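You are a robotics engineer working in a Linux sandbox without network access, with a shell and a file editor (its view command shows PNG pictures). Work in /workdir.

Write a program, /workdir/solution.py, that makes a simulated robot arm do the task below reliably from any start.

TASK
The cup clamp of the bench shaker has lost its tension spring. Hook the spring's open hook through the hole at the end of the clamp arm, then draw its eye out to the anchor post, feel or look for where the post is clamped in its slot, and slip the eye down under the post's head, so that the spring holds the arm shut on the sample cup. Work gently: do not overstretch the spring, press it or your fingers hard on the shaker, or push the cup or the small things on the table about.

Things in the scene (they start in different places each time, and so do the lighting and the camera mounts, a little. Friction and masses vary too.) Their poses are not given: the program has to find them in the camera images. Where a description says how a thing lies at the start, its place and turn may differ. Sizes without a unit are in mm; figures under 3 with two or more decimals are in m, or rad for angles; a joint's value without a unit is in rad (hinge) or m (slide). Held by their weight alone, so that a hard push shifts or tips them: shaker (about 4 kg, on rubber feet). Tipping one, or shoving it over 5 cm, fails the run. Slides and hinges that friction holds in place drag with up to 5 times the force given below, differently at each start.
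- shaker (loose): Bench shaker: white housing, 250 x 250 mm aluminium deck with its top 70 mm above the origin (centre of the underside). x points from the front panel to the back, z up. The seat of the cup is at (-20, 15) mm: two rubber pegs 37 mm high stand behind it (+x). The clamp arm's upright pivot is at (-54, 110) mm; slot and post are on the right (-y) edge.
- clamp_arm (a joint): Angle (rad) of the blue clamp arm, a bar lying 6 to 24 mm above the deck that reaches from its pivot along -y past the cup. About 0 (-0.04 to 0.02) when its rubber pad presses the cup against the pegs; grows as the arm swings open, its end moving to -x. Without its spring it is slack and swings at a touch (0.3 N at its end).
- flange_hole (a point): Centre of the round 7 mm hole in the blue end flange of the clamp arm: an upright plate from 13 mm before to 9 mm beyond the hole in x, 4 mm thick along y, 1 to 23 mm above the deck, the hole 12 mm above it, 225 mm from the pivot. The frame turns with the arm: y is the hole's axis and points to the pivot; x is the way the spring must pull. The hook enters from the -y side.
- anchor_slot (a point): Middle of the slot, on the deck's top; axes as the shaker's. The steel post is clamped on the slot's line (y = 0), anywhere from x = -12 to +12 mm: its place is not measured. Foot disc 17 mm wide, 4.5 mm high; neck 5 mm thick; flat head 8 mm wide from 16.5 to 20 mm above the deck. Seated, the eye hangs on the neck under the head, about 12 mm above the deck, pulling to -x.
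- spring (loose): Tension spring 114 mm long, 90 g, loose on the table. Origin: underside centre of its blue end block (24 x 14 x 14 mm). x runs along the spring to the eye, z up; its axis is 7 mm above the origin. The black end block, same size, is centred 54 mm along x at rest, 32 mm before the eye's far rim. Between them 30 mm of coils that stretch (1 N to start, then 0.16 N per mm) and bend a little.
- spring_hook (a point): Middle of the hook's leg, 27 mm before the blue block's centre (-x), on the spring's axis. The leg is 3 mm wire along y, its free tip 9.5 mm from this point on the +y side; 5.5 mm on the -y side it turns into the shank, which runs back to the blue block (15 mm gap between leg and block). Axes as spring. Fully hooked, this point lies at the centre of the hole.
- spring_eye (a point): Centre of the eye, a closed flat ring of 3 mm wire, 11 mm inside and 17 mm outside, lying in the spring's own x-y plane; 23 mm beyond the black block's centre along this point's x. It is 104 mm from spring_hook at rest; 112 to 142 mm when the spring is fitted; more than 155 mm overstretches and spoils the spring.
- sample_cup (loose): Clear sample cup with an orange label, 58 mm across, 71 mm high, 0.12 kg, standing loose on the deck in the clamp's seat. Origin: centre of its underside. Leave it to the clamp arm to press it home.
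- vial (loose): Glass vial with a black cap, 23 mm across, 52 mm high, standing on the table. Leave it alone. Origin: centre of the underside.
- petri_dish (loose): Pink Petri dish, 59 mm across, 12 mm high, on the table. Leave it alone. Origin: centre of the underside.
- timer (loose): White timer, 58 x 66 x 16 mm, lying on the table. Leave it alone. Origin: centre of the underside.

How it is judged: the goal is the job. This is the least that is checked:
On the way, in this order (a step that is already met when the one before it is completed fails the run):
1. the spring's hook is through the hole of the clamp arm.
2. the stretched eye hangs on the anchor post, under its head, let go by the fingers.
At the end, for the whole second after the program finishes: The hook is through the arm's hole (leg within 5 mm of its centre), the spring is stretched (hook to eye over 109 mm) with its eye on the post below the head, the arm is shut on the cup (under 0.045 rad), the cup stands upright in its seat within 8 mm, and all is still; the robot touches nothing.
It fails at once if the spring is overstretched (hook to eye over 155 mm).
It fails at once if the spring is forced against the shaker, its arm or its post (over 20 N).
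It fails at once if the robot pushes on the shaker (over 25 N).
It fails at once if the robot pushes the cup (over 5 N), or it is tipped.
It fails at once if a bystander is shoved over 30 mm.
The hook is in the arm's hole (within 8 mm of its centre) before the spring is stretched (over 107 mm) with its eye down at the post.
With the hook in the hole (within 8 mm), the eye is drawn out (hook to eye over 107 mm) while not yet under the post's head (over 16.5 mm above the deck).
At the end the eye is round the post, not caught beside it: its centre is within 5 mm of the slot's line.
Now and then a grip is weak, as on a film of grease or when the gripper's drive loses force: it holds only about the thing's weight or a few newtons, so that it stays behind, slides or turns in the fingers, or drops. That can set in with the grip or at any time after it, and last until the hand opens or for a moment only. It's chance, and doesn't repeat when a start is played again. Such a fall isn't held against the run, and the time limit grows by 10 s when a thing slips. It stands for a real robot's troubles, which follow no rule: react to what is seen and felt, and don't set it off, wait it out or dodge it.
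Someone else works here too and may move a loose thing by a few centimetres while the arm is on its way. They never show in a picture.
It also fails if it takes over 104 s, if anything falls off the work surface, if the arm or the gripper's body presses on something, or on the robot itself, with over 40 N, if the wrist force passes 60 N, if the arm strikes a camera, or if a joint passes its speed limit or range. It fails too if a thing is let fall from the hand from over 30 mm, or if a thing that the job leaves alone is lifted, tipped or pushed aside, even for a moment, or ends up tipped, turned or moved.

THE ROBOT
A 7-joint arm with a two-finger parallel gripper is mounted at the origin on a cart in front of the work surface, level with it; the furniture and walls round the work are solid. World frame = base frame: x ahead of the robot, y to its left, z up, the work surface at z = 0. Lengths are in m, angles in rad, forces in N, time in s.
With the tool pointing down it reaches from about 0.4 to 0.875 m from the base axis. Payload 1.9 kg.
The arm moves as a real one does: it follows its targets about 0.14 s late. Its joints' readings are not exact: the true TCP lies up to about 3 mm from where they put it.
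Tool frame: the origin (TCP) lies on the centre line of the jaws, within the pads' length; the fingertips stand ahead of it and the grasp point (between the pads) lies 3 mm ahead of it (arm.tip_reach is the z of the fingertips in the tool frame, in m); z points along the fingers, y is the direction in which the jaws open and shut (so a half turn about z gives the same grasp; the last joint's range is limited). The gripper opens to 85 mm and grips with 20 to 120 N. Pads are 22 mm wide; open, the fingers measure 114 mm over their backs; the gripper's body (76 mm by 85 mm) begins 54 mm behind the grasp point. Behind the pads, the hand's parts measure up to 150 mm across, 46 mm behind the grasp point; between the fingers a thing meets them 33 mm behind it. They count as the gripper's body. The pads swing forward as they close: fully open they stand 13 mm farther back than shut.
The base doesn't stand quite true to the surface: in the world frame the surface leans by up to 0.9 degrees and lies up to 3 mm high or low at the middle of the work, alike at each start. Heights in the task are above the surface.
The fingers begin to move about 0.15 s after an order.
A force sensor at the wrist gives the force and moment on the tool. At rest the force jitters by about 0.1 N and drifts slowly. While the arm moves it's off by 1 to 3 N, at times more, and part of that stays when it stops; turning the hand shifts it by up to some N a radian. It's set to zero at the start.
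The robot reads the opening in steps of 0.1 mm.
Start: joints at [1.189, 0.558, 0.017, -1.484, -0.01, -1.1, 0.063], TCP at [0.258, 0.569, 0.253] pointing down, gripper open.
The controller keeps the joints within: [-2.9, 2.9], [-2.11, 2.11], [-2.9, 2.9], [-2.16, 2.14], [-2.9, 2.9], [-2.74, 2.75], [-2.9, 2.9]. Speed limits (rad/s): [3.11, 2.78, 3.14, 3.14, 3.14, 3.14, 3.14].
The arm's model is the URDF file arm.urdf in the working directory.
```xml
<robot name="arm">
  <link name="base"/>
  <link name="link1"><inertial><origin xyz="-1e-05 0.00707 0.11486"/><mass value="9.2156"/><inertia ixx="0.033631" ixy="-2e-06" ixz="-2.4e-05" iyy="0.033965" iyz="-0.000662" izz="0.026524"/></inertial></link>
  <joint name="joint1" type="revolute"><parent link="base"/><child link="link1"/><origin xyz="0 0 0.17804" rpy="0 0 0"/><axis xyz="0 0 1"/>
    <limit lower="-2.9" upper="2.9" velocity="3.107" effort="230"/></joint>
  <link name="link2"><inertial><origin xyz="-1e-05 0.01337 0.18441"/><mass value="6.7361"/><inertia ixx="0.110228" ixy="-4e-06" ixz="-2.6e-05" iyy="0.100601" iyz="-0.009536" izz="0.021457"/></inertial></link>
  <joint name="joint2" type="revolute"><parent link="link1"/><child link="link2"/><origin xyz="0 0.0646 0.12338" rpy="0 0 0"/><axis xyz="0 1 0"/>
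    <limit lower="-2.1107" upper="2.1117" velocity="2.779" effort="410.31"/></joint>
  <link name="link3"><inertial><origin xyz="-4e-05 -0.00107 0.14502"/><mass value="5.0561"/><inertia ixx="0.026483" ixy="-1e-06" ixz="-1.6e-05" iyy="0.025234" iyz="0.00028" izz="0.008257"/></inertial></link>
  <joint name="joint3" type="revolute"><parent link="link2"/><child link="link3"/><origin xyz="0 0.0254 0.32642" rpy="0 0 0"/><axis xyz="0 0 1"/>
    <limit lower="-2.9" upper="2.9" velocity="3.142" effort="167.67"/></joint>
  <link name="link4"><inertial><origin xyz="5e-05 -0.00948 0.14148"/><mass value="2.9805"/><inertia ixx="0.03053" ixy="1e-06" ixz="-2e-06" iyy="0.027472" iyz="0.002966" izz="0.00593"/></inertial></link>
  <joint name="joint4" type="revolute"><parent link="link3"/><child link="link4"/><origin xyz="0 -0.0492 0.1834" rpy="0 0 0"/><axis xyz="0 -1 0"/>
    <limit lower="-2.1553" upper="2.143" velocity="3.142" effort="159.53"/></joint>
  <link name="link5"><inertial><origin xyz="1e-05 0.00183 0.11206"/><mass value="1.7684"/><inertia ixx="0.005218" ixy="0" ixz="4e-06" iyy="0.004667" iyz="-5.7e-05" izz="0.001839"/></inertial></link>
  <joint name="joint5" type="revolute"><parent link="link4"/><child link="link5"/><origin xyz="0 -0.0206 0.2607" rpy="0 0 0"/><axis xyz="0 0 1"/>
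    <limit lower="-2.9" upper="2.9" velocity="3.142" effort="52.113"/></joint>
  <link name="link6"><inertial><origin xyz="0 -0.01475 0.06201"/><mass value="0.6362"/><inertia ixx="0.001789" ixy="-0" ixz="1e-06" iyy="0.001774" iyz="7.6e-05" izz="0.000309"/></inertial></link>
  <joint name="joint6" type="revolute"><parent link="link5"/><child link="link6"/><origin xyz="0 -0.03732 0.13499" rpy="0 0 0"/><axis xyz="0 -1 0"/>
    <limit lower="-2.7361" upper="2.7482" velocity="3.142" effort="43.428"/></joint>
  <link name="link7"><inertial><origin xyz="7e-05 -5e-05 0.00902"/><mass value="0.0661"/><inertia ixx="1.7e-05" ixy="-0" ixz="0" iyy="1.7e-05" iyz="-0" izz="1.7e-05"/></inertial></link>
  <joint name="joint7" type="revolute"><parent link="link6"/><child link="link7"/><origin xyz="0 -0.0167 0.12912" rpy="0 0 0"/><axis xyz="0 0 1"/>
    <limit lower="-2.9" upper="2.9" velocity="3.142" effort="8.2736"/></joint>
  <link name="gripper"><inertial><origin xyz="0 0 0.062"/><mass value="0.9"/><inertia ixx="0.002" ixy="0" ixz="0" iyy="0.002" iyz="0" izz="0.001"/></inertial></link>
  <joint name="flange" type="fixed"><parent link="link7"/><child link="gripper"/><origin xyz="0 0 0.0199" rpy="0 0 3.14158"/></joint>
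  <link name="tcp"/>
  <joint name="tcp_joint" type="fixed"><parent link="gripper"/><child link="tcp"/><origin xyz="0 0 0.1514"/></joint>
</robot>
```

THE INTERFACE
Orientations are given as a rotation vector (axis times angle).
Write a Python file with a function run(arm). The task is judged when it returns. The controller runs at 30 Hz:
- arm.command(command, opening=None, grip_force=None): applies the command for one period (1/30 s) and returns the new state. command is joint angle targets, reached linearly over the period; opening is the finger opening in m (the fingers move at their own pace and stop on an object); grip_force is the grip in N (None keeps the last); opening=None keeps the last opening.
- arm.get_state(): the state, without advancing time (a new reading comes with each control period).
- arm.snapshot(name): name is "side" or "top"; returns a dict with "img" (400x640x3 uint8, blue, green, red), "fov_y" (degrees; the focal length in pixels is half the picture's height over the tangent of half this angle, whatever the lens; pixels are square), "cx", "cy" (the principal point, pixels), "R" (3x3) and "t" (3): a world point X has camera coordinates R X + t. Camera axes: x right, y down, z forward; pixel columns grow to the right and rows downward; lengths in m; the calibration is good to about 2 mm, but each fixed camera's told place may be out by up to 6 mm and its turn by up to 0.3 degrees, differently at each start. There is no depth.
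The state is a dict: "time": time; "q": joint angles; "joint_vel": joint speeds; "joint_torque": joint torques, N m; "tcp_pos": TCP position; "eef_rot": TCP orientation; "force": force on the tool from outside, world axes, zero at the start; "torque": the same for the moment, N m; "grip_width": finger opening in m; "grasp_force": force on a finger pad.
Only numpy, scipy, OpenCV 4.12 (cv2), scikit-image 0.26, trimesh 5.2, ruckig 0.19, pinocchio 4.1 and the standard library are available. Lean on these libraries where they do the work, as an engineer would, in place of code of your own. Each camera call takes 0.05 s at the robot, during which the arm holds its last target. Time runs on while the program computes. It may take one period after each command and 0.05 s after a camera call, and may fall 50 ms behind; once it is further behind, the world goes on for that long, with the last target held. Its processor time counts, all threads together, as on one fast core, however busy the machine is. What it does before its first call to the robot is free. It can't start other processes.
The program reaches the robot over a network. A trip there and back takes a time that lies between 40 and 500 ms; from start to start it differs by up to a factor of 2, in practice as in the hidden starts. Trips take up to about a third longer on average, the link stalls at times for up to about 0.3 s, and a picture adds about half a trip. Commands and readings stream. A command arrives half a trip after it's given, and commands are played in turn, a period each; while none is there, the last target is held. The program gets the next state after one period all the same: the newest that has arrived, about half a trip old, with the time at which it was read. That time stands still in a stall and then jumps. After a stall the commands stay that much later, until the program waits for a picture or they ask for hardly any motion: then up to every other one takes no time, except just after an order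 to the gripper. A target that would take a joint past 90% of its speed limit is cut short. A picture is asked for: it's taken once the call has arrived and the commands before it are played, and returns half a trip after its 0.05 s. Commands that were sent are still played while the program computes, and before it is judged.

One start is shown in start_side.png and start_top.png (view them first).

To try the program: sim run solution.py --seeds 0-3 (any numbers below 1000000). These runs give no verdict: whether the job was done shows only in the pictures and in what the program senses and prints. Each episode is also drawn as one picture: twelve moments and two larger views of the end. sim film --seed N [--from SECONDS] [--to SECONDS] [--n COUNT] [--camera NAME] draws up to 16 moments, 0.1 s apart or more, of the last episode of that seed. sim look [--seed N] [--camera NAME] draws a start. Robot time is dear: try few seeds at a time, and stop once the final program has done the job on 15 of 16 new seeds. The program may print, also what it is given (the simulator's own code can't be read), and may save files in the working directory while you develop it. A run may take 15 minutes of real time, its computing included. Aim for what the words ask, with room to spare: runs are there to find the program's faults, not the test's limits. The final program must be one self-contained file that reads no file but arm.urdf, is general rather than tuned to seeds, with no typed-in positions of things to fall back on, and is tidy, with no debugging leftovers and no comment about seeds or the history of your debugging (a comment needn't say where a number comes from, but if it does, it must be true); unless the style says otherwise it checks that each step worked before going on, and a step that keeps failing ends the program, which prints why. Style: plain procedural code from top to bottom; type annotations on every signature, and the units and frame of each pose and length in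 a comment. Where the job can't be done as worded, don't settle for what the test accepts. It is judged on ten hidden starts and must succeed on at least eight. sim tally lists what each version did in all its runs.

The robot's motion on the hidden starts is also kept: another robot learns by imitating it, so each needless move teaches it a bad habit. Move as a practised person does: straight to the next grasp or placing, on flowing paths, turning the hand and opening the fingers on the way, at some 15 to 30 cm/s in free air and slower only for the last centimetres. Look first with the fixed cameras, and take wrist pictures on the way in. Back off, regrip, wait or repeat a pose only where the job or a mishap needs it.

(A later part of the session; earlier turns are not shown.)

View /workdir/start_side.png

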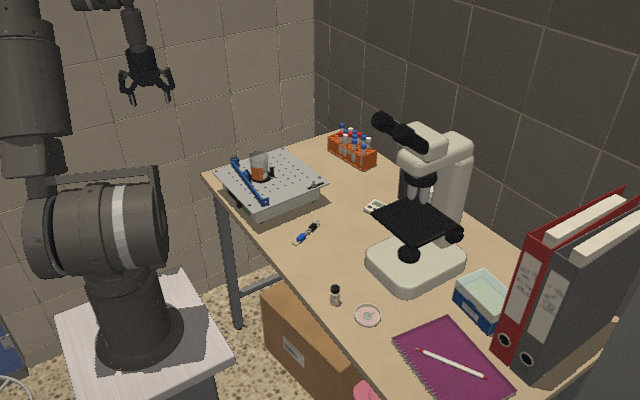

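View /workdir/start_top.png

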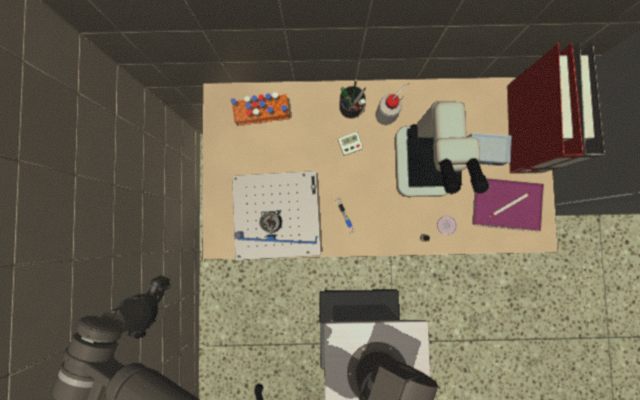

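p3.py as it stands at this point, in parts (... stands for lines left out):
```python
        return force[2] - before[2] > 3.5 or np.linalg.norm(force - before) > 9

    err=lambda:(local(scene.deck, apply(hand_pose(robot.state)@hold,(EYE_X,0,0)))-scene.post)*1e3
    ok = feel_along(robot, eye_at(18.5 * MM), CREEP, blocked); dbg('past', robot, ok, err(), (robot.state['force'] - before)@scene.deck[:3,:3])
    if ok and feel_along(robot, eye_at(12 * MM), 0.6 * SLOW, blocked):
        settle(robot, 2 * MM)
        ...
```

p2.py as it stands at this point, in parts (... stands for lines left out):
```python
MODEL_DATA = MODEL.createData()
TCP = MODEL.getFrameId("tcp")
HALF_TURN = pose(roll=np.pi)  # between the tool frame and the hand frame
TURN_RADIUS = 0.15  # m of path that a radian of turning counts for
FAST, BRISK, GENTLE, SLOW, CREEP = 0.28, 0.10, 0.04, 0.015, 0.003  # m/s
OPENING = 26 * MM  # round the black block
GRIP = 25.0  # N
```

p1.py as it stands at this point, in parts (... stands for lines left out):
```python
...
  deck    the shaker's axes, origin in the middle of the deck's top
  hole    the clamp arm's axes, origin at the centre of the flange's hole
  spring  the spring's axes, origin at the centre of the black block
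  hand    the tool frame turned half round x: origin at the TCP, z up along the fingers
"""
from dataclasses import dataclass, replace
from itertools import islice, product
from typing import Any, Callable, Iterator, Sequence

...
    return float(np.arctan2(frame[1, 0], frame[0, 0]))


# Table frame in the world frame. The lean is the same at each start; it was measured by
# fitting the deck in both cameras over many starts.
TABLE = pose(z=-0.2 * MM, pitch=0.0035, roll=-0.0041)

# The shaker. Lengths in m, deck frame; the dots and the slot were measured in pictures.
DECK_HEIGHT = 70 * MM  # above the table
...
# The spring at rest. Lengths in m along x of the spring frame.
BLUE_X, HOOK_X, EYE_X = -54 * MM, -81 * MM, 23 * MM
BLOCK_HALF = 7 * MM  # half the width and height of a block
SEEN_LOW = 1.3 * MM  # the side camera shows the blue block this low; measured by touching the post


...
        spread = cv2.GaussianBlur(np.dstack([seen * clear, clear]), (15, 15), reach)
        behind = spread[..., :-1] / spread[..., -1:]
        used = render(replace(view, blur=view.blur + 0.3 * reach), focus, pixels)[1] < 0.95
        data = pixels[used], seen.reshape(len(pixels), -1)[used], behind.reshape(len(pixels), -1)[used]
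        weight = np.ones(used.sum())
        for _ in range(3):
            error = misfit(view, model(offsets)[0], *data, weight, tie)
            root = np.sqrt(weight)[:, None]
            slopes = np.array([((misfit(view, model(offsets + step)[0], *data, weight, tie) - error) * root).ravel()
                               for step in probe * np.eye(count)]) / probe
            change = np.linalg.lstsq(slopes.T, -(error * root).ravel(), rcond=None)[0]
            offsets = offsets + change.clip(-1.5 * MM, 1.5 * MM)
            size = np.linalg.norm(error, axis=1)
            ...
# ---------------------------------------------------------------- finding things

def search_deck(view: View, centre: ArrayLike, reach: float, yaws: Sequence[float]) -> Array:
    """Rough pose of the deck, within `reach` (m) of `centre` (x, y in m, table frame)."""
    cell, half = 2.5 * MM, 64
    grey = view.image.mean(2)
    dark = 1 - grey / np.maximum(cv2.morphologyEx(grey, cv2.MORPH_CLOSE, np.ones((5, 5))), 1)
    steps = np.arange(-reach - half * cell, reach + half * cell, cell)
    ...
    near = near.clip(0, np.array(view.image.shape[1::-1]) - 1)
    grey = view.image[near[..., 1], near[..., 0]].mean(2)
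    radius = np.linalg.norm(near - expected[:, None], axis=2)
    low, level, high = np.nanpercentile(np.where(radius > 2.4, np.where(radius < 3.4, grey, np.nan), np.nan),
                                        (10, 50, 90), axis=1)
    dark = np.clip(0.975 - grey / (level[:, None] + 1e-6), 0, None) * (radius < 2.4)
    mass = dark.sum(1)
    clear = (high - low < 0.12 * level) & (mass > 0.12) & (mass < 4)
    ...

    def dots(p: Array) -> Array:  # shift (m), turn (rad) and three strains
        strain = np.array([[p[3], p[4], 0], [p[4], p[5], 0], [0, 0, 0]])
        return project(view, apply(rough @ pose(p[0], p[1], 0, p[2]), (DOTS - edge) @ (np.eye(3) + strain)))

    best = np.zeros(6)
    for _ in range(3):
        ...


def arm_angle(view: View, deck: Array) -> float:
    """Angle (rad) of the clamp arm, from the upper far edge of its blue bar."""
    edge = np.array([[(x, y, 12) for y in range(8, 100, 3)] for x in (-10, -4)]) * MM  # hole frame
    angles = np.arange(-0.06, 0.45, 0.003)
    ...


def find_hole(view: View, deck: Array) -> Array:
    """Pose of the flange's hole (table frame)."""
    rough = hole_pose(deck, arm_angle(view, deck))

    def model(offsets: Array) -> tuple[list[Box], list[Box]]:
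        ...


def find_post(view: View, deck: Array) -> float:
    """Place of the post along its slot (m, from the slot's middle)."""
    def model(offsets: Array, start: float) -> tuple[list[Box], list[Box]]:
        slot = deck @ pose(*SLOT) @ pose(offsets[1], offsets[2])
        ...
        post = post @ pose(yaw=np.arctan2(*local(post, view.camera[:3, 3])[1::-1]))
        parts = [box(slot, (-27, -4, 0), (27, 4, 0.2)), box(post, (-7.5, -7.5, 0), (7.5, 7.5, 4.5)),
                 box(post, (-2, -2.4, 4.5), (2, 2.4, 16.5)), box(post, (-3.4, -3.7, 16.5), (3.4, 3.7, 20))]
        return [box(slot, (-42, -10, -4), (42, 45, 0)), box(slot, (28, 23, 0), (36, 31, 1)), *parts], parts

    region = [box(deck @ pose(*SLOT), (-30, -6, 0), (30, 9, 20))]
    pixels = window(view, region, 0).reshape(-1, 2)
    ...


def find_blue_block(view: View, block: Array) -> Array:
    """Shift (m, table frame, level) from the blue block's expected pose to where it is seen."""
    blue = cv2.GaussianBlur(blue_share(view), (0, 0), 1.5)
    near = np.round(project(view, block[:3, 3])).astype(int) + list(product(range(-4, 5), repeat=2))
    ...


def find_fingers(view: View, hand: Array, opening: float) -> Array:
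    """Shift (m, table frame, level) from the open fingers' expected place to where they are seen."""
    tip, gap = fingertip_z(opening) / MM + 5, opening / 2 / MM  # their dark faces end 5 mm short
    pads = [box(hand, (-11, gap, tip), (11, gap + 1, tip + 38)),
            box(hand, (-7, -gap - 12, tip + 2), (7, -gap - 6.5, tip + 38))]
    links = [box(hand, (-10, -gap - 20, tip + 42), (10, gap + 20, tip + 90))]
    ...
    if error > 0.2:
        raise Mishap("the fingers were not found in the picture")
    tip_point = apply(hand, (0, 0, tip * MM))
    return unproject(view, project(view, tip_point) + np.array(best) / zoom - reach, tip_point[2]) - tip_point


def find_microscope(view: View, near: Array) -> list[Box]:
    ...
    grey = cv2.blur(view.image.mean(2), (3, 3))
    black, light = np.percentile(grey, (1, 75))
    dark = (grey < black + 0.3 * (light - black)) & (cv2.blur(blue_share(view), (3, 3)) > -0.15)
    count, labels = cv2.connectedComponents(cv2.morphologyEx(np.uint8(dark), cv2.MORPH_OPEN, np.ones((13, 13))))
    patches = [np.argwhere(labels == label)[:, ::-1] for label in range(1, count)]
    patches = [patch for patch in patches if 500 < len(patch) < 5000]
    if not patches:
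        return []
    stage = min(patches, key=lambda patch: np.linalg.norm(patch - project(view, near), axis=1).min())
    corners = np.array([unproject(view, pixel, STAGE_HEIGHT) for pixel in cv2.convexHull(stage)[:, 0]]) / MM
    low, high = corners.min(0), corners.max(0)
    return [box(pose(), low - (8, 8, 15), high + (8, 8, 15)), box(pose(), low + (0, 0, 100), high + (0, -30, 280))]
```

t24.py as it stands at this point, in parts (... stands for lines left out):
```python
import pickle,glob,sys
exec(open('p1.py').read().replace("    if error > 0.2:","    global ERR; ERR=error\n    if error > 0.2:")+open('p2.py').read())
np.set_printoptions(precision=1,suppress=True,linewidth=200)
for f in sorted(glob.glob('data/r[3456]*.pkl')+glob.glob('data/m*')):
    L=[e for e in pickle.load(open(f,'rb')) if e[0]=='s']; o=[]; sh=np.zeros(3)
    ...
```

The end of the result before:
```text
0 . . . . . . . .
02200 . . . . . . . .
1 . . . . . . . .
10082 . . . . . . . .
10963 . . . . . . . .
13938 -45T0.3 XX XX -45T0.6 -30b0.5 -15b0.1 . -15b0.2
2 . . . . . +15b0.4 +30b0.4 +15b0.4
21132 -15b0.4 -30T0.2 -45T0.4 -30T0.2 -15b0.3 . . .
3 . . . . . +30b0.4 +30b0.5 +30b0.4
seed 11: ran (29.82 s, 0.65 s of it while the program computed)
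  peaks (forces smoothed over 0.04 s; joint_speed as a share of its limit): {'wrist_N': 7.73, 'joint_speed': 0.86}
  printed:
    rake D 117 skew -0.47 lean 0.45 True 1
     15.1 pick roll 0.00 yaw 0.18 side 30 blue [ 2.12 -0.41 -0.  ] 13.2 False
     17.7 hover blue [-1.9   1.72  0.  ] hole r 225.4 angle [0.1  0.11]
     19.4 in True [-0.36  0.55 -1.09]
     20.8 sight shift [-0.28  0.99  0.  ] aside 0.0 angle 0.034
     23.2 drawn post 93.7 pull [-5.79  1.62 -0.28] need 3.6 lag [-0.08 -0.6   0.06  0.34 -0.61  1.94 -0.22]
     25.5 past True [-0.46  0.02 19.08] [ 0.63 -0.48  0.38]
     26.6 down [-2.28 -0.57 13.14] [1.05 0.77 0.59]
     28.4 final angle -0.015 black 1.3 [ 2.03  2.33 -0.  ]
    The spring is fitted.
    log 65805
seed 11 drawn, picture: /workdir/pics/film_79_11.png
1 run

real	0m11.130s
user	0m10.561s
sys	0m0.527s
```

```bash
cd /workdir && sed -i 's/TURN_RADIUS = 0.15/TURN_RADIUS = 0.2/' p2.py && cat > build.py <<'E'
import re
s=open('p1.py').read()+open('p2.py').read()+open('p3.py').read()
s=s[:s.index('def dbg(')].rstrip()+'\n'
s=s.replace("; dbg('past', robot, ok, err(), (robot.state['force'] - before)@scene.deck[:3,:3])","")
s='\n'.join(l for l in s.split('\n') if not re.match(r'\s*(dbg0?\(|err=lambda|if PROBE)',l))
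s=s.replace('BEH','(True, False)')
open('solution.py','w').write(s)
E
python build.py; sed -n '/^# -* getting at/,$p' solution.py; awk 'length>110' solution.py | wc -l
```

```text
# ---------------------------------------------------------------- getting at the spring

@dataclass
class Scene:
    """What is known of the bench; poses in the table frame."""
    deck: Array
    angle: float  # of the clamp arm, rad
    post: Array  # foot of the post; m, deck frame
    microscope: list[Box]
    spring: Array  # where it last lay
    tipped: bool = False  # whether a fall has left the spring on its side


def survey(robot: Robot) -> Scene:
    """First look at the bench, with both cameras, while the arm is out of their way."""
    top = make_view(robot.arm.snapshot("top"), "top")
    side = look(robot)
    deck = fit_deck(top, search_deck(top, (0.62, 0.15), 0.3, np.arange(-0.4, 0.41, 0.025)))  # the arm's reach
    angle = arm_angle(top, deck)
    spring = find_spring(top, deck, angle, deck @ pose(*SLOT), 0.45)
    seen = fit_deck(side, search_deck(side, deck[:2, 3], 0.04, [yaw_of(deck)]))
    robot.side_shift = deck[:3, 3] - seen[:3, 3]
    return Scene(pose(*robot.side_shift) @ seen, angle, SLOT + (find_post(top, deck), 0, 0),
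                 find_microscope(top, spring[:3, 3]), spring)


def track_deck(scene: Scene, view: View) -> None:
    """Fit the deck anew if the shaker has been moved."""
    rough = search_deck(view, scene.deck[:2, 3], 0.06, yaw_of(scene.deck) + np.arange(-6, 7) * 0.03)
    if np.abs(apply(rough, DOTS) - apply(scene.deck, DOTS)).max() > 8 * MM:
        scene.deck = fit_deck(view, rough)


def refresh(robot: Robot, scene: Scene, view: View) -> None:
    """Find the shaker again, and the loose spring near the hand: either may have been moved."""
    track_deck(scene, view)
    scene.spring = find_spring(view, scene.deck, scene.angle, robot.target, 0.2)


def align_camera(robot: Robot, scene: Scene, view: View, shift: Array) -> View:
    """Correct the side camera, which showed the hand `shift` (m, table frame) from its place."""
    back = pose(*-shift)
    robot.side_shift = robot.side_shift - shift
    scene.deck = back @ scene.deck
    scene.microscope = [(back @ frame, size) for frame, size in scene.microscope]
    return replace(view, camera=back @ view.camera)


def on_deck(scene: Scene) -> bool:
    """Whether the spring lies on the shaker's deck."""
    return scene.spring[2, 3] > DECK_HEIGHT


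def hooked(scene: Scene) -> bool:
    """Whether the spring lies with its hook in the hole."""
    x, y, _ = local(hole_pose(scene.deck, scene.angle), apply(scene.spring, (HOOK_X, 0, 0)))
    return on_deck(scene) and abs(x) < 7 * MM and abs(y) < 8 * MM


def hand_skin(opening: float) -> Array:
    """Points (m, hand frame) on the outside of the hand and wrist, for a finger opening (m)."""
    gap = opening / 2 / MM
    # Height above the fingertips, half width along the jaws and half thickness, in mm.
    outline = np.array([(0, gap + 12, 11), (25, gap + 14, 11), (40, gap + 26, 12), (46, gap + 32, 19),
                        (55, gap + 35, 19), (70, gap / 2 + 49, 19), (74, gap / 2 + 51, 38), (95, 68, 38),
                        (108, 56, 38), (118, 43, 38), (270, 40, 40), (300, 45, 45), (370, 45, 45)])
    heights = np.arange(0, 370, 4.0)
    wide, thick = (np.interp(heights, outline[:, 0], outline[:, k]) for k in (1, 2))
    links, body = np.minimum(thick, 19), np.minimum(wide, 24)
    skin = [np.column_stack([side * x, end * y, heights]) for side, end in product((-1, 1), repeat=2)
            for x, y in ((links, wide), ((links + 3 * thick) / 4, body), (thick, body / 3))]
    return np.vstack(skin) * MM + (0, 0, fingertip_z(opening))


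def is_clear(scene: Scene, route: list[Array], skin: Array, margin: float) -> bool:
    """Whether points (m, hand frame) on a route (table frame) miss the obstacles by `margin` (m)."""
    obstacles = [box(scene.deck, (-125, -125, -8), (125, 125, 0)),
                 box(scene.deck, (-105, -105, -70), (105, 105, 0)),
                 box(hole_pose(scene.deck, scene.angle), (-15, -2, -12), (11, 225, 12)),
                 box(scene.deck @ pose(*scene.post), (-6, -6, 0), (6, 6, 20)), *scene.microscope]
    for place in curve(route)(np.linspace(1, 0, 18)):
        for frame, size in obstacles:
            outside = (np.abs(apply(np.linalg.inv(frame) @ pose(*place), skin)) - size / 2).clip(0)
            if (outside ** 2 @ np.ones(3)).min() < margin ** 2:
                return False
    return True


def rolled_height(roll: float) -> float:
    """Height (m) of a block's centre over its support when the jaws have rolled it (rad)."""
    return BLOCK_HALF * (np.cos(roll) + abs(np.sin(roll)))


def plan_grasp(scene: Scene, spring: Array) -> list[Array] | None:
    """Hand poses (table frame) from well above the black block down to the grasp, if there is room.

    Straight down with the hand upright is best. Next to an obstacle the hand comes in from the
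    side, or leans a little. The spring must clear the deck on the way back up.
    """
    ends = np.array([(x, y, z) for x in (-83, -60, 0, 30) for y in (-8, 10) for z in (-25, -18, -11)]) * MM
    skin = np.vstack([hand_skin(OPENING), ends])
    for roll, side in product((0, -0.07, 0.07, -0.14, 0.14), np.array([0, -30, 30, -55, 55]) * MM):
        # The lower finger's outer corner stays 3 mm above what the spring lies on.
        tips = (OPENING / 2 + 6.5 * MM) * abs(np.sin(roll)) + 3 * MM - rolled_height(roll)
        grasp = spring @ pose(z=rolled_height(roll) - BLOCK_HALF, roll=roll) @ pose(z=tips - fingertip_z(OPENING))
        route = [grasp @ pose(0, y, z * MM) for y, z in ((side, 100), (side, 45), (side / 2, 22), (0, 19), (0, 0))]
        if spring[2, 3] > DECK_HEIGHT or is_clear(scene, route, skin, 4 * MM):
            return route
    return None


def free_place(scene: Scene) -> tuple[float, list[Array]]:
    """Least shift (m, along the deck's y) that lets the spring be grasped, and the route there."""
    for shift in np.array([0, -15, 15, -30, 30, -45, 45, -60, 60]) * MM:
        route = plan_grasp(scene, pose(*(shift * scene.deck[:3, 1])) @ scene.spring)
        if route:
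            return shift, route
    raise Mishap("there is no room for the hand near the spring")


def plan_rake(scene: Scene, way: int) -> tuple[Array, bool]:
    """Hand pose (table frame) to rake from, and whether it is behind the black block or on top.

    The block is to go along the deck's y times `way`. The shut fingers lean that way, as little
    as will do, and their lower corner does the work.
    """
    x, y, _ = local(scene.deck, scene.spring[:3, 3])
    skew = yaw_of(scene.spring) - yaw_of(scene.deck)
    beyond = (BLOCK_HALF + 9 * MM * abs(np.sin(skew))) / max(abs(np.cos(skew)), 0.5) + 5 * MM
    skin = hand_skin(0)
    for behind, lean in product((True, False), np.arange(0.1, 0.7, 0.05)):
        aside, height = (beyond + 7 * MM * np.tan(lean), BLOCK_HALF) if behind else (1 * MM, 2 * BLOCK_HALF)
        corner = scene.deck @ pose(x, y - way * aside, height - DECK_HEIGHT)
        hand = corner @ pose(yaw=-np.pi / 2, pitch=-way * lean) @ pose(way * 11 * MM, 0, -fingertip_z(0))
        stroke_end = pose(*(way * 40 * MM * scene.deck[:3, 1])) @ hand
        if all(is_clear(scene, [end, hand], skin, 3 * MM) for end in (hand @ pose(z=90 * MM), stroke_end)):
            return hand, behind
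    raise Mishap("the spring lies where the fingers cannot get at it")


def rake_out(robot: Robot, scene: Scene, shift: float) -> None:
    """Sweep the black block a good `shift` (m) along the deck's y, into the open.

    If there is no getting behind the block it is dragged by its top. The same stroke tips a
    spring that lies on its side back over.
    """
    way = 1 if shift > 0 else -1
    start, behind = plan_rake(scene, way)
    sweep = (shift + way * 25 * MM) * scene.deck[:3, 1]
    glide(robot, [pose(z=40 * MM) @ robot.target, start @ pose(z=90 * MM), start @ pose(z=25 * MM)], FAST, 0.0)
    settle(robot, 2 * MM)
    if not feel_along(robot, [start if behind else start @ pose(z=3 * MM)], GENTLE, changed(robot, 6.0)):
        glide(robot, [start @ pose(z=60 * MM)], BRISK)
        raise Mishap("the fingers met something on their way to the spring")
    settle(robot, 1.5 * MM)
    if not behind:
        feel_along(robot, [start @ pose(z=-4 * MM)], CREEP, changed(robot, 2.0))
    stroke = [pose(*(share * sweep + (0, 0, lift))) @ robot.target
              for share, lift in ((0, 0), (0.7, 0), (1.05, 0), (1.05, 40 * MM))]
    ease = 0.0  # m of lift that keeps the pressure down
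    for hand in path(stroke, 0.7 * (BRISK if behind else GENTLE)):
        ease += 0.008 * MM * max(robot.state["force"][2] - 11, 0)
        step(robot, pose(z=ease) @ hand)
    scene.spring, scene.tipped = pose(*sweep) @ scene.spring, False


def reach_spring(robot: Robot, scene: Scene) -> list[Array]:
    """Hover over the spring and look again; returns the route (table frame) to grasp it by."""
    for _ in range(3):
        hover = free_place(scene)[1][1]
        above = hover @ pose(z=max(robot.target[2, 3] - hover[2, 3], 0))
        glide(robot, [above, hover], FAST, OPENING)
        settle(robot, 2 * MM)
        view = look(robot)
        fingers = find_fingers(view, hand_pose(robot.state), robot.state["grip_width"])
        view = align_camera(robot, scene, view, fingers)
        refresh(robot, scene, view)
        if on_deck(scene):
            scene.angle = arm_angle(view, scene.deck)
        shift, route = free_place(scene)
        if on_deck(scene) or not (shift or scene.tipped):
            return route
        rake_out(robot, scene, shift)
    raise Mishap("there is no room for the hand round the spring")


def blue_shift(robot: Robot, view: View, hold: Array, sag: float) -> Array:
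    """Shift (m, table frame) of the held spring's blue block, if its hook hangs `sag` (m) low.

    `hold` is the spring's pose in the hand frame.
    """
    droop = 0.58 * sag
    block = pose(BLUE_X, 0, -droop - SEEN_LOW, pitch=(sag - droop) / (HOOK_X - BLUE_X))
    return find_blue_block(view, hand_pose(robot.state) @ hold @ block)


def pick_up(robot: Robot, scene: Scene, route: list[Array]) -> Array:
    """Go down the route and grasp the black block; returns the spring's pose in the hand frame."""
    glide(robot, route[1:], BRISK)
    settle(robot, 1 * MM)
    set_fingers(robot, 0.0)
    view = look(robot)
    hand = hand_pose(robot.state)
    roll, pitch, _ = pin.rpy.matrixToRpy(hand[:3, :3])
    height = scene.spring[2, 3] - BLOCK_HALF + rolled_height(roll)
    along = local(hand, scene.spring[:3, 3])[0]
    hold = pose(along, 0, (height - hand[2, 3] + along * pitch) / np.cos(roll), pitch=-pitch)
    if not holding(robot):
        raise Mishap("the fingers missed the black block")
    shift = blue_shift(robot, view, hold, -3 * MM if hooked(scene) else 0)
    if (np.abs(shift @ hand[:3, :2]) > (4 * MM, 8 * MM)).any():
        raise Mishap("the spring is not where it should be in the fingers")
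    align_camera(robot, scene, view, shift)
    return hold


# ---------------------------------------------------------------- fitting the spring

HOOK_SAG = 4 * MM  # usual droop of the hook when the black block is held level
STANDOFF = 20 * MM  # from the hole to the hook's middle before it goes in
NEARLY_SHUT = 0.08  # rad; the slack spring has drawn the clamp arm closer than this
HEAD_MIDDLE = 18 * MM  # of the post's head, above the deck
HOOK_AT_REST = PIVOT + (0, -ARM_LENGTH + 0.7 * MM, 0)  # deck frame, the clamp arm about shut


def hook_in(robot: Robot, scene: Scene, hold: Array, route: list[Array]) -> None:
    """Carry the spring back up the route and to the clamp arm; pass its hook through the hole."""
    def hand_for(hole: Array, depth: float, droop: float) -> Array:
        return hole @ pose(-HOOK_X, depth, HOOK_SAG + droop) @ np.linalg.inv(hold)

    hole = hole_pose(scene.deck, scene.angle)
    carry(robot, [*(route[1:2] if on_deck(scene) else route[-2::-1]),
                  hand_for(hole, -STANDOFF - 25 * MM, 2 * MM), hand_for(hole, -STANDOFF, 0)], 0.2)
    for droop in np.array([0, 3, -3]) * MM:
        settle(robot, 0.7 * MM)
        view = look(robot)
        shift = blue_shift(robot, view, hold, HOOK_SAG + droop)
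        if not droop and shift @ hole[:3, 1] > 4.2 * MM:  # farther off, or higher: it does not sag
            scene.tipped = True
            raise Mishap("the spring is held on its side")
        if np.linalg.norm(shift) > 5.5 * MM + 2 * abs(droop):
            raise Mishap("the spring has turned in the fingers")
        view = align_camera(robot, scene, view, shift)
        track_deck(scene, view)
        hole = find_hole(view, scene.deck)
        scene.angle = yaw_of(scene.deck) - yaw_of(hole)
        went_in = feel_along(robot, [hand_for(hole, depth * MM, droop) for depth in (-16, -13, 1)], SLOW, changed(robot, 3.5))
        if went_in:
            return
        carry(robot, [hand_for(hole, -STANDOFF - 3 * MM, droop)], GENTLE)
    raise Mishap("the hook would not go into the hole")


def hand_for_eye(scene: Scene, hold: Array, eye: ArrayLike) -> Array:
    """Hand pose (table frame) that has the eye at a point (m, deck frame), in line with the hook."""
    heading = np.arctan2(eye[1] - HOOK_AT_REST[1], eye[0] - HOOK_AT_REST[0])
    return scene.deck @ pose(*eye, yaw=heading) @ pose(-EYE_X) @ np.linalg.inv(hold)


def slack_pose(scene: Scene, hold: Array, height: float, aside: float = 0) -> Array:
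    """Hand pose (table frame) with the hooked spring not yet stretched; eye place in m, deck frame."""
    return hand_for_eye(scene, hold, (HOOK_AT_REST[0] - 5 * MM + EYE_X - HOOK_X, HOOK_AT_REST[1] + aside, height))


def raise_slack(robot: Robot, scene: Scene, hold: Array) -> tuple[View, Array]:
    """Bring the hooked spring, still slack, to the start of the draw, and look at it.

    Returns the picture and the shift (m, deck frame) of the blue block in it.
    """
    base = [solve_joints(robot.joints, hand)[0] for hand in
            (slack_pose(scene, hold, HEAD_MIDDLE), hand_for_eye(scene, hold, scene.post + (0, 0, HEAD_MIDDLE)))]
    aside = np.clip(7 * MM - 0.6 * (base[0] - base[1]), 0, 9 * MM)  # a way for the base joint to run
    carry(robot, [slack_pose(scene, hold, 24 * MM, aside)], 1.5 * GENTLE)
    settle(robot, 1.5 * MM)
    view = look(robot)
    scene.angle = arm_angle(view, scene.deck)
    if scene.angle > NEARLY_SHUT:
        raise Mishap("the clamp arm has not followed the hook")
    height = local(scene.deck, apply(hand_pose(robot.state), hold[:3, 3]))[2]
    shift = blue_shift(robot, view, hold, height - PIVOT[2]) @ scene.deck[:3, :3]
    if abs(shift[1]) > 5 * MM or abs(shift[0]) > 4 * MM:
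        raise Mishap("the spring has shifted in the fingers")
    return view, shift


def lower_eye(robot: Robot, scene: Scene, hold: Array, aim: Array) -> tuple[Array, Array] | None:
    """Draw the eye out over `aim` (m, deck frame) and lower it round the post's neck.

    Returns None if it went down. If it met the head, the hand is lifted again, and the eye's
    place (m) and the force on it (N) are returned, both in the deck frame.

    Under the spring's pull a joint that reverses sticks for some millimetres. So every joint
    runs one way in the draw, what it lags by is then added on, and the shoulder alone lowers
    the eye; its arc also takes the eye's far rim in under the head.
    """
    entry = solve_joints(robot.joints, hand_for_eye(scene, hold, aim + (0, 0, HEAD_MIDDLE)))

    def eye_at(height: float) -> list[Array]:  # m above the deck
        return [nod(entry, HEAD_MIDDLE - height)]

    slack = robot.state["force"]
    carry(robot, eye_at(26.5 * MM), GENTLE)
    settle(robot, 0.3 * MM)
    pull = (slack - robot.state["force"]) @ scene.deck[:3, 0]
    if pull < 0.5 * (1 + 160 * (aim[0] - HOOK_AT_REST[0] - 115 * MM)) + 0.5:
        raise Mishap("the spring does not pull on the clamp arm")
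    entry += (robot.joints - robot.state["q"]).clip(-0.012, 0.012)
    carry(robot, eye_at(23 * MM), SLOW)
    before = robot.state["force"]

    def blocked(force: Array) -> bool:  # rubbing sideways on the head does not count
        return force[2] - before[2] > 3.5 or np.linalg.norm(force - before) > 9

    ok = feel_along(robot, eye_at(18.5 * MM), CREEP, blocked)
    if ok and feel_along(robot, eye_at(12 * MM), 0.6 * SLOW, blocked):
        settle(robot, 2 * MM)
        if not blocked(robot.state["force"]):
            return None
    eye = local(scene.deck, apply(hand_pose(robot.state) @ hold, (EYE_X, 0, 0)))
    force = (robot.state["force"] - before) @ scene.deck[:3, :3]
    carry(robot, eye_at(32 * MM), BRISK)
    return eye, force


def hang_eye(robot: Robot, scene: Scene, hold: Array) -> None:
    """Hang the eye on the post, feeling for the post if need be, and let go."""
    # The camera mistakes droop for a shift along its line of sight. With the hook borne by the
    # hole this is measured a second time, about as surely as the first, so half of it is used.
    view, shift = raise_slack(robot, scene, hold)
    sight = (scene.post - local(scene.deck, view.camera[:3, 3])) * (1, 1, 0)
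    align_camera(robot, scene, view, scene.deck[:3, :3] @ sight * 0.5 * shift[1] / sight[1])
    # Belief in how far the post is from where it was seen (m, deck frame), widest along that line.
    cell = 0.25 * MM
    errors = np.dstack(np.mgrid[-32:33, -32:33]) * cell
    spread = (errors ** 2).sum(2) - 0.5 * (errors @ sight[:2] / np.linalg.norm(sight)) ** 2
    belief = (1 + spread / (2 * MM) ** 2) ** -3
    for count in range(6):
        if count:
            raise_slack(robot, scene, hold)
        best = errors.reshape(-1, 2)[gaussian_filter(belief, MM / cell).argmax()]
        touch = lower_eye(robot, scene, hold, scene.post + (*best, 0))
        if touch is None:
            set_fingers(robot, OPENING)
            return
        eye, force = touch
        offset = errors - (eye - scene.post)[:2]
        distance = np.linalg.norm(offset, axis=2) + 1e-9
        belief *= 0.01 + ndtr((distance - 2 * MM) / (0.4 * MM))
        # A rim that slides on the head's edge is pushed towards the post. The arc itself drags.
        slope = force[:2] / max(force[2], 3) - 0.25
        trust = np.clip(5 * (np.linalg.norm(slope) - 0.35), 0, 4)
        belief *= np.exp(trust * (offset @ slope / distance / np.linalg.norm(slope) - 1))
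    raise Mishap("the eye would not go over the post")


def check_fitted(robot: Robot, scene: Scene) -> bool:
    """Lift the hand away and see that the eye is on the post; True if the clamp arm is shut too."""
    glide(robot, [robot.target @ pose(z=0.09)], 0.2)
    settle(robot, 5 * MM)
    view = look(robot)
    scene.angle = arm_angle(view, scene.deck)
    places = np.arange(10, 90) * MM  # along the spring, deck frame
    line = apply(scene.deck, [(x, SLOT[1], 13 * MM) for x in places])
    grey = np.convolve(sample(view, view.image.mean(2), line), np.ones(23), "valid")
    black = places[grey.argmin() + 11]
    if abs(black - (scene.post[0] - EYE_X - 3 * MM)) > 7 * MM:
        raise Mishap("the eye did not stay on the post")
    return scene.angle < 0.045


def put_down(robot: Robot, scene: Scene, hold: Array, route: list[Array], hooking: bool) -> None:
    """Bring the spring to just above where it came from or, once it is hooked, the deck.

    The hand stops high enough for a block that has slid to the very tips of the fingers.
    """
    low = route[-1] @ pose(z=13 * MM)
    back = robot.target @ pose(y=-30 * MM)
    if not hooking and scene.angle < NEARLY_SHUT:
        glide(robot, [slack_pose(scene, hold, 28 * MM), slack_pose(scene, hold, 18 * MM)], GENTLE)
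    elif on_deck(scene):
        glide(robot, [back, back @ pose(z=35 * MM), route[1], low], BRISK)
    else:  # the hand sweeps forward as it sinks, so that a dangling spring lies down again
        sweep = [route[0] @ pose(-75 * MM), route[0] @ pose(-10 * MM, 0, -25 * MM)]
        glide(robot, [back, *sweep, *route[1:-1], low], BRISK)
    settle(robot, 2 * MM)


def fit_spring(robot: Robot, scene: Scene) -> None:
    """One try at the whole job, from wherever the spring lies. On a mishap it is laid down."""
    route = reach_spring(robot, scene)
    try:
        hold = pick_up(robot, scene, route)
    except Mishap:
        set_fingers(robot, OPENING)
        glide(robot, route[-2:0:-1], BRISK)
        raise
    hooking = not hooked(scene)
    try:
        if hooking:
            hook_in(robot, scene, hold, route)
            hooking = False
        hang_eye(robot, scene, hold)
    except Mishap:
        settle(robot, 2 * MM)
        if holding(robot):
            put_down(robot, scene, hold, route, hooking)
        set_fingers(robot, OPENING)
        way_out = [hand for hand in route[-2:0:-1] if hand[2, 3] > robot.target[2, 3] and not on_deck(scene)]
        glide(robot, way_out or [pose(z=40 * MM) @ robot.target], BRISK)
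        raise


def run(arm: Any) -> None:
    """Fit the spring; after a mishap look again and go on from what is seen."""
    state = arm.get_state()
    robot = Robot(arm, state, state["q"].copy(), hand_pose(state), np.zeros(3))
    scene = None
    for _ in range(5):
        try:
            if scene is None:
                scene = survey(robot)
            else:
                settle(robot, 3 * MM)
                refresh(robot, scene, look(robot))
            fit_spring(robot, scene)
            shut = check_fitted(robot, scene)
            print("The spring is fitted." if shut else "The eye is on the post, but the clamp arm stays open.")
            return
        except Mishap as mishap:
            print(f"{robot.state['time']:.1f} s: {mishap}")
    print("Giving up: a step keeps failing.")
10
```

```bash
cd /workdir && python - <<'E'
s=open('solution.py').read()
def rep(a,b):
    global s
    assert s.count(a)==1,(s.count(a),a)
    s=s.replace(a,b)
rep('''  hand    the tool frame turned half round x: origin at the TCP, z up along the fingers
"""''','''  hand    the tool frame turned half round x: origin at the TCP, z up along the fingers
Throughout, `hold` is the pose of the grasped spring in the hand frame, and `route` is a list
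of hand poses (table frame) that leads down to a grasp.
"""''')
rep('''# Table frame in the world frame. The lean is the same at each start; it was measured by
# fitting the deck in both cameras over many starts.
TABLE = pose(z=-0.2 * MM, pitch=0.0035, roll=-0.0041)
''','''# Table frame in the world frame (m, rad), the same at each start. The lean was measured by
# fitting the deck in pictures, the height by touching the table with the fingertips.
TABLE = pose(z=-0.2 * MM, pitch=0.0035, roll=-0.0041)
WORK_CENTRE, WORK_REACH = (0.62, 0.15), 0.3  # the square searched for the shaker; m, table frame
''')
rep("SEEN_LOW = 1.3 * MM  # the side camera shows the blue block this low; measured by touching the post",
    "SEEN_LOW = 1.3 * MM  # how much too low the side camera puts the held blue block\nPRELOAD, STIFFNESS = 1.0, 160.0  # N, N/m")
rep('''        data = pixels[used], seen.reshape(len(pixels), -1)[used], behind.reshape(len(pixels), -1)[used]
''','''        data = [values.reshape(len(pixels), -1)[used] for values in (pixels, seen, behind)]
''')
rep('''            slopes = np.array([((misfit(view, model(offsets + step)[0], *data, weight, tie) - error) * root).ravel()
                               for step in probe * np.eye(count)]) / probe
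''','''            nudged = [misfit(view, model(offsets + nudge)[0], *data, weight, tie)
                      for nudge in probe * np.eye(count)]
            slopes = ((nudged - error) * root).reshape(count, -1) / probe
''')
rep('''    low, level, high = np.nanpercentile(np.where(radius > 2.4, np.where(radius < 3.4, grey, np.nan), np.nan),
                                        (10, 50, 90), axis=1)
''','''    ring = np.where((radius > 2.4) & (radius < 3.4), grey, np.nan)
    low, level, high = np.nanpercentile(ring, (10, 50, 90), axis=1)
''')
rep('''    """Rough pose of the deck, within `reach` (m) of `centre` (x, y in m, table frame)."""
    cell, half = 2.5 * MM, 64
''','''    """Rough pose of the deck within `reach` (m) of `centre` (m) at one of `yaws` (rad); table frame."""
    cell, half = 2.5 * MM, 64  # size of a cell of the plan view; half the template, in cells
''')
rep('''        return project(view, apply(rough @ pose(p[0], p[1], 0, p[2]), (DOTS - edge) @ (np.eye(3) + strain)))
''','''        strained = (DOTS - edge) @ (np.eye(3) + strain)
        return project(view, apply(rough @ pose(p[0], p[1], 0, p[2]), strained))
''')
rep('''    """Angle (rad) of the clamp arm, from the upper far edge of its blue bar."""''','''    """Angle (rad) of the clamp arm on the deck (table frame), from the top edge of its blue bar."""''')
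rep('''    """Pose of the flange's hole (table frame)."""
    rough''','''    """Pose of the flange's hole, given that of the deck (both in the table frame)."""
    rough''')
rep('''    """Place of the post along its slot (m, from the slot's middle)."""''','''    """Place of the post (m, from the slot's middle), given the deck's pose (table frame)."""''')
rep('''        return [box(slot, (-42, -10, -4), (42, 45, 0)), box(slot, (28, 23, 0), (36, 31, 1)), *parts], parts
''','''        plate, screw = box(slot, (-42, -10, -4), (42, 45, 0)), box(slot, (28, 23, 0), (36, 31, 1))
        return [plate, screw, *parts], parts
''')
rep('''    tip, gap = fingertip_z(opening) / MM + 5, opening / 2 / MM  # their dark faces end 5 mm short
''','''    tip, gap = fingertip_z(opening) / MM + 5, opening / 2 / MM  # mm, hand frame; they look 5 mm short
''')
rep('''    """Shift (m, table frame, level) from the open fingers' expected place to where they are seen."""''','''    """Level shift (m) from the fingers' place to where they are seen; table frame, opening in m."""''')
rep('''    """Shift (m, table frame, level) from the blue block's expected pose to where it is seen."""''','''    """Level shift (m) from the blue block's expected pose to where it is seen; table frame."""''')
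rep("    if error > 0.2:\n        raise Mishap(\"the fingers were","    if error > 0.25:\n        raise Mishap(\"the fingers were")
rep('''    return unproject(view, project(view, tip_point) + np.array(best) / zoom - reach, tip_point[2]) - tip_point
''','''    pixel = project(view, tip_point) + np.array(best) / zoom - reach
    return unproject(view, pixel, tip_point[2]) - tip_point
''')
rep('''    count, labels = cv2.connectedComponents(cv2.morphologyEx(np.uint8(dark), cv2.MORPH_OPEN, np.ones((13, 13))))
''','''    broad = cv2.morphologyEx(np.uint8(dark), cv2.MORPH_OPEN, np.ones((13, 13)))
    count, labels = cv2.connectedComponents(broad)
''')
rep('''    corners = np.array([unproject(view, pixel, STAGE_HEIGHT) for pixel in cv2.convexHull(stage)[:, 0]]) / MM
    low, high = corners.min(0), corners.max(0)
    return [box(pose(), low - (8, 8, 15), high + (8, 8, 15)), box(pose(), low + (0, 0, 100), high + (0, -30, 280))]
''','''    corners = np.array([unproject(view, pixel, STAGE_HEIGHT) for pixel in cv2.convexHull(stage)[:, 0]])
    low, high = corners.min(0) / MM, corners.max(0) / MM  # mm, table frame
    return [box(pose(), low - (8, 8, 15), high + (8, 8, 15)),
            box(pose(), low + (0, 0, 100), high + (0, -30, 280))]
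''')
rep('''    deck = fit_deck(top, search_deck(top, (0.62, 0.15), 0.3, np.arange(-0.4, 0.41, 0.025)))  # the arm's reach
''','''    deck = fit_deck(top, search_deck(top, WORK_CENTRE, WORK_REACH, np.arange(-0.4, 0.41, 0.025)))
''')
rep('''    robot.side_shift = deck[:3, 3] - seen[:3, 3]
''','''    robot.side_shift = deck[:3, 3] - seen[:3, 3]  # the two cameras now agree on the deck
''')
rep('''    """Hand poses (table frame) from well above the black block down to the grasp, if there is room.
''','''    """Route to the black block of a spring at the given pose (table frame), if there is room.
''')
rep('''    ends = np.array([(x, y, z) for x in (-83, -60, 0, 30) for y in (-8, 10) for z in (-25, -18, -11)]) * MM
    skin = np.vstack([hand_skin(OPENING), ends])
''','''    held = np.array(list(product((-83, -60, 0, 30), (-8, 10), (-25, -18, -11)))) * MM  # hand frame
    skin = np.vstack([hand_skin(OPENING), held])
''')
rep('''        grasp = spring @ pose(z=rolled_height(roll) - BLOCK_HALF, roll=roll) @ pose(z=tips - fingertip_z(OPENING))
        route = [grasp @ pose(0, y, z * MM) for y, z in ((side, 100), (side, 45), (side / 2, 22), (0, 19), (0, 0))]
''','''        block = spring @ pose(z=rolled_height(roll) - BLOCK_HALF, roll=roll)
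        route = [block @ pose(0, y, tips - fingertip_z(OPENING) + z * MM)
                 for y, z in ((side, 100), (side, 45), (side / 2, 22), (0, 19), (0, 0))]
''')
rep('''        aside, height = (beyond + 7 * MM * np.tan(lean), BLOCK_HALF) if behind else (1 * MM, 2 * BLOCK_HALF)
        corner = scene.deck @ pose(x, y - way * aside, height - DECK_HEIGHT)
''','''        aside = beyond + BLOCK_HALF * np.tan(lean) if behind else 1 * MM  # m, from the block's centre
        corner = scene.deck @ pose(x, y - way * aside, (1 if behind else 2) * BLOCK_HALF - DECK_HEIGHT)
''')
rep('''        stroke_end = pose(*(way * 40 * MM * scene.deck[:3, 1])) @ hand
        if all(is_clear(scene, [end, hand], skin, 3 * MM) for end in (hand @ pose(z=90 * MM), stroke_end)):
''','''        ends = hand @ pose(z=90 * MM), pose(*(way * 40 * MM * scene.deck[:3, 1])) @ hand
        if all(is_clear(scene, [end, hand], skin, 3 * MM) for end in ends):
''')
rep('''    sweep = (shift + way * 25 * MM) * scene.deck[:3, 1]
    glide(robot, [pose(z=40 * MM) @ robot.target, start @ pose(z=90 * MM), start @ pose(z=25 * MM)], FAST, 0.0)
''','''    sweep = (shift + way * 25 * MM) * scene.deck[:3, 1]  # table frame
    way_in = [pose(z=40 * MM) @ robot.target, start @ pose(z=90 * MM), start @ pose(z=25 * MM)]
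    glide(robot, way_in, FAST, 0.0)
''')
rep('''        hover = free_place(scene)[1][1]
''','''        hover = free_place(scene)[1][1]  # table frame
''')
rep('''low.

    `hold` is the spring's pose in the hand frame.
    """
    droop = 0.58 * sag
''','''low."""
    droop = 0.58 * sag  # at the blue block
''')
rep('''    hand = hand_pose(robot.state)
    roll, pitch, _ = pin.rpy.matrixToRpy(hand[:3, :3])
    height = scene.spring[2, 3] - BLOCK_HALF + rolled_height(roll)
    along = local(hand, scene.spring[:3, 3])[0]
    hold = pose(along, 0, (height - hand[2, 3] + along * pitch) / np.cos(roll), pitch=-pitch)
    if not holding(robot):
        raise Mishap("the fingers missed the black block")
''','''    if not holding(robot):
        raise Mishap("the fingers missed the black block")
    hand = hand_pose(robot.state)
    roll, pitch, _ = pin.rpy.matrixToRpy(hand[:3, :3])
    height = scene.spring[2, 3] - BLOCK_HALF + rolled_height(roll)  # m, table frame
    along = local(hand, scene.spring[:3, 3])[0]  # m, hand frame
    hold = pose(along, 0, (height - hand[2, 3] + along * pitch) / np.cos(roll), pitch=-pitch)
''')
rep("> (4 * MM, 8 * MM)).any()","> (6.5 * MM, 8 * MM)).any()")
rep("> 5.5 * MM + 2 * abs(droop)","> 6 * MM + 2 * abs(droop)")
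rep('''    def hand_for(hole: Array, depth: float, droop: float) -> Array:
''','''    def hand_for(hole: Array, depth: float, droop: float) -> Array:
        """Hand pose (table frame) with the hook `depth` (m) in, if it sags `droop` (m) extra."""
''')
rep('''        went_in = feel_along(robot, [hand_for(hole, depth * MM, droop) for depth in (-16, -13, 1)], SLOW, changed(robot, 3.5))
        if went_in:
''','''        way_in = [hand_for(hole, depth * MM, droop) for depth in (-16, -13, 1)]
        if feel_along(robot, way_in, SLOW, changed(robot, 3.5)):
''')
rep('''hand_for(hole, -STANDOFF, 0)], 0.2)''','''hand_for(hole, -STANDOFF, 0)], STEADY)''')
rep("pose(z=0.09)], 0.2)","pose(z=90 * MM)], STEADY)")
rep("FAST, BRISK, GENTLE, SLOW, CREEP = 0.28, 0.10,","FAST, STEADY, BRISK, GENTLE, SLOW, CREEP = 0.28, 0.2, 0.1,")
rep('''    """Hand pose (table frame) with the hooked spring not yet stretched; eye place in m, deck frame."""
    return hand_for_eye(scene, hold, (HOOK_AT_REST[0] - 5 * MM + EYE_X - HOOK_X, HOOK_AT_REST[1] + aside, height))
''','''    """Hand pose (table frame) with the hooked spring slack; the eye's place is in m, deck frame."""
    x, y, _ = HOOK_AT_REST + (EYE_X - HOOK_X - 5 * MM, aside, 0)
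    return hand_for_eye(scene, hold, (x, y, height))
''')
rep('''    base = [solve_joints(robot.joints, hand)[0] for hand in
            (slack_pose(scene, hold, HEAD_MIDDLE), hand_for_eye(scene, hold, scene.post + (0, 0, HEAD_MIDDLE)))]
    aside = np.clip(7 * MM - 0.6 * (base[0] - base[1]), 0, 9 * MM)  # a way for the base joint to run
''','''    slack = solve_joints(robot.joints, slack_pose(scene, hold, HEAD_MIDDLE))
    drawn = solve_joints(robot.joints, hand_for_eye(scene, hold, scene.post + (0, 0, HEAD_MIDDLE)))
    aside = np.clip(7 * MM - 0.6 * (slack[0] - drawn[0]), 0, 9 * MM)  # so that the base joint must turn
''')
rep("hold[:3, 3]))[2]\n    shift","hold[:3, 3]))[2]  # m, deck frame\n    shift")
rep('''    pull = (slack - robot.state["force"]) @ scene.deck[:3, 0]
    if pull < 0.5 * (1 + 160 * (aim[0] - HOOK_AT_REST[0] - 115 * MM)) + 0.5:
''','''    pull = (slack - robot.state["force"]) @ scene.deck[:3, 0]  # N
    stretch = aim[0] - HOOK_AT_REST[0] - (EYE_X - HOOK_X) - 11 * MM  # at the least; the arm's stop varies
    if pull < PRELOAD + 0.5 * STIFFNESS * stretch:
''')
rep('''    def eye_at(height: float) -> list[Array]:  # m above the deck
''','''    def eye_at(height: float) -> list[Array]:
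        """Way (table frame) for the hand to bring the eye to a height (m) above the deck."""
''')
rep('''    def blocked(force: Array) -> bool:  # rubbing sideways on the head does not count
''','''    def blocked(force: Array) -> bool:
        """Whether a force (N) means that the eye sits on the head, and is not just brushing it."""
''')
rep('''    ok = feel_along(robot, eye_at(18.5 * MM), CREEP, blocked)
    if ok and''','''    past_top = feel_along(robot, eye_at(18.5 * MM), CREEP, blocked)
    if past_top and''')
rep('''    belief = (1 + spread / (2 * MM) ** 2) ** -3
''','''    belief = (1 + spread / (2 * MM) ** 2) ** -3
    safe = scene.post[0] + errors[..., 0] < SLOT[0] + 14 * MM  # no search that could overstretch
''')
rep("[gaussian_filter(belief, MM / cell).argmax()]","[(gaussian_filter(belief, MM / cell) * safe).argmax()]")
rep('''    black = places[grey.argmin() + 11]
''','''    black = places[grey.argmin() + 11]  # the middle of the darkest stretch as long as a block
''')
rep('''    low = route[-1] @ pose(z=13 * MM)
    back = robot.target @ pose(y=-30 * MM)
''','''    low, back = route[-1] @ pose(z=13 * MM), robot.target @ pose(y=-30 * MM)  # table frame
''')
rep('''        way_out = [hand for hand in route[-2:0:-1] if hand[2, 3] > robot.target[2, 3] and not on_deck(scene)]
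''','''        way_out = [hand for hand in route[-2:0:-1]
                   if hand[2, 3] > robot.target[2, 3] and not on_deck(scene)]
''')
rep('''            shut = check_fitted(robot, scene)
            print("The spring is fitted." if shut else "The eye is on the post, but the clamp arm stays open.")
''','''            if check_fitted(robot, scene):
                print("The spring is fitted.")
            else:
                print("Stopping: the eye is on the post, but the clamp arm stays open.")
''')
rep('''            print(f"{robot.state['time']:.1f} s: {mishap}")
    print("Giving up: a step keeps failing.")''','''            reason = str(mishap)
            print(f"{robot.state['time']:.1f} s: {reason}")
    print(f"Giving up after five tries: {reason}.")''')
open('solution.py','w').write(s)
E
awk 'length>106 {print FILENAME":"NR": "length}' solution.py; grep -n -i 'dbg\|seed\|PROBE' solution.py; python - <<'E'
import ast
t=ast.parse(open('/workdir/solution.py').read())
names={n.id for n in ast.walk(t) if isinstance(n,ast.Name) and isinstance(n.ctx,ast.Load)}
for n in t.body:
    if isinstance(n,(ast.Import,ast.ImportFrom)): print(*[a.name for a in n.names if (a.asname or a.name) not in names],end='')
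    if isinstance(n,ast.FunctionDef) and n.name not in names: print('unused',n.name)
    if isinstance(n,ast.Assign): print(*[x.id for x in ast.walk(n.targets[0]) if isinstance(x,ast.Name) and x.id not in names],end='')
for n in ast.walk(t):
    if isinstance(n,ast.FunctionDef) and (n.returns is None or any(a.annotation is None for a in n.args.args)): print('noann',n.name)
E
wc -l solution.py; sed -n '/^def find_spring/,/^def find_blue/p' solution.py; sim run solution.py --seeds 24-27
```

```text
solution.py:341: 107
solution.py:443: 107
solution.py:520: 109
206:    offsets, probe = np.zeros(count), 0.1 * MM
222:                      for nudge in probe * np.eye(count)]
223:            slopes = ((nudged - error) * root).reshape(count, -1) / probe
369:    # Probes (m, from the blue block) at the blue block, coils and black block: middle, two flanks.
370:    probes = np.array([[(x, y, 0) for y in (0, -22, 22)] for x in (0, 27, 54)]) * MM
372:    turned = np.array([apply(pose(yaw=yaw), probes) for yaw in yaws])
unused run
1072 solution.py
def find_spring(view: View, deck: Array, angle: float, near: Array, reach: float) -> Array:
    """Pose of the spring, on the table or the deck, within `reach` (m) of the pose `near`.

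    Poses are in the table frame. `angle` (rad) is that of the clamp arm, which is blue too.
    """
    blue = cv2.GaussianBlur(blue_share(view), (0, 0), 1)
    light = np.log(cv2.GaussianBlur(view.image.mean(2), (0, 0), 0.7) + 10)
    fine = np.log(view.image.mean(2) + 10) - light
    texture = np.sqrt(cv2.blur(fine ** 2, (3, 3)).clip(0))
    # Probes (m, from the blue block) at the blue block, coils and black block: middle, two flanks.
    probes = np.array([[(x, y, 0) for y in (0, -22, 22)] for x in (0, 27, 54)]) * MM
    yaws = np.arange(-np.pi, np.pi, 0.03)
    turned = np.array([apply(pose(yaw=yaw), probes) for yaw in yaws])
    likely = 0.15 + np.exp(2.5 * (np.cos(yaws - yaw_of(near)) - 1))  # it has seldom turned far
    candidates = []
    for peak in peak_local_max(blue, min_distance=2, threshold_abs=0.1)[:, ::-1]:
        place = unproject(view, peak, DECK_HEIGHT + BLOCK_HALF)
        x, y, _ = local(deck, place)
        if max(abs(x), abs(y)) > DECK_HALF + 5 * MM:
            place = unproject(view, peak, BLOCK_HALF)
        elif y > -70 * MM or local(hole_pose(deck, angle), place)[0] < 14 * MM:
            continue
        if np.hypot(*(place - near[:3, 3])[:2]) > reach or not 0.3 < np.hypot(*place[:2]) < 0.9:
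            continue
        blues, lights = sample(view, blue, place + turned), sample(view, light, place + turned)
        bluer, darker = blues[..., :1] - blues[..., 1:], lights[..., 1:] - lights[..., :1]
        coils = np.hypot(2 * bluer[:, 1], darker[:, 1]).min(1)
        black = darker[:, 2].min(1).clip(0) + darker[:, 2].mean(1).clip(0)
        plain = (blues.min(axis=(1, 2)) > -0.4) & (blues[:, 2, 0] < 0.12)  # no red near, black not blue
        wiry = sample(view, texture, place + turned[:, 1, 0]).clip(0.015, 0.06) / 0.06
        score = bluer[:, 0].min(1).clip(0) * (0.1 + coils.clip(0, 0.3)) * black * plain * wiry * likely
        candidates.append((score.max(), *place, yaws[score.argmax()]))
    if not candidates or max(candidates)[0] < 0.002:
        raise Mishap("the spring was not found")
    rough = pose(*max(candidates)[1:]) @ pose(-BLUE_X)

    def placed(offsets: Array) -> Array:  # along, then sideways at the black and the blue block
        return rough @ pose(offsets[0], offsets[1], yaw=(offsets[2] - offsets[1]) / BLUE_X)

    def model(offsets: Array) -> tuple[list[Box], list[Box]]:
        boxes = spring_boxes(placed(offsets))
        return sorted(boxes, key=lambda part: -local(view.camera, part[0][:3, 3])[2]), boxes[::2]

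    return placed(fit(view, model, 3, np.eye(3))[0])


def find_blue_block(view: View, block: Array) -> Array:
seed 24: ran (28.97 s, 0.42 s of it while the program computed)
  peaks (forces smoothed over 0.04 s; joint_speed as a share of its limit): {'wrist_N': 10.54, 'joint_speed': 0.25}; upsets: ['spring was moved 35 mm at 2.9 s']
  printed:
    The spring is fitted.
seed 25: ran (23.22 s, 0.47 s of it while the program computed)
  peaks (forces smoothed over 0.04 s; joint_speed as a share of its limit): {'wrist_N': 9.9, 'joint_speed': 0.17}
  printed:
    The spring is fitted.
seed 26: ran (22.4 s, 0.4 s of it while the program computed)
  peaks (forces smoothed over 0.04 s; joint_speed as a share of its limit): {'wrist_N': 9.6, 'joint_speed': 0.15}
  printed:
    The spring is fitted.
seed 27: ran (23.82 s, 0.53 s of it while the program computed)
  peaks (forces smoothed over 0.04 s; joint_speed as a share of its limit): {'wrist_N': 7.9, 'joint_speed': 0.16}; upsets: ['spring was moved 32 mm at 3.3 s']
  printed:
    The spring is fitted.
seed 24 drawn, picture: /workdir/pics/film_83_24.png
seed 25 drawn, picture: /workdir/pics/film_83_25.png
seed 26 drawn, picture: /workdir/pics/film_83_26.png
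seed 27 drawn, picture: /workdir/pics/film_83_27.png
4 run
```

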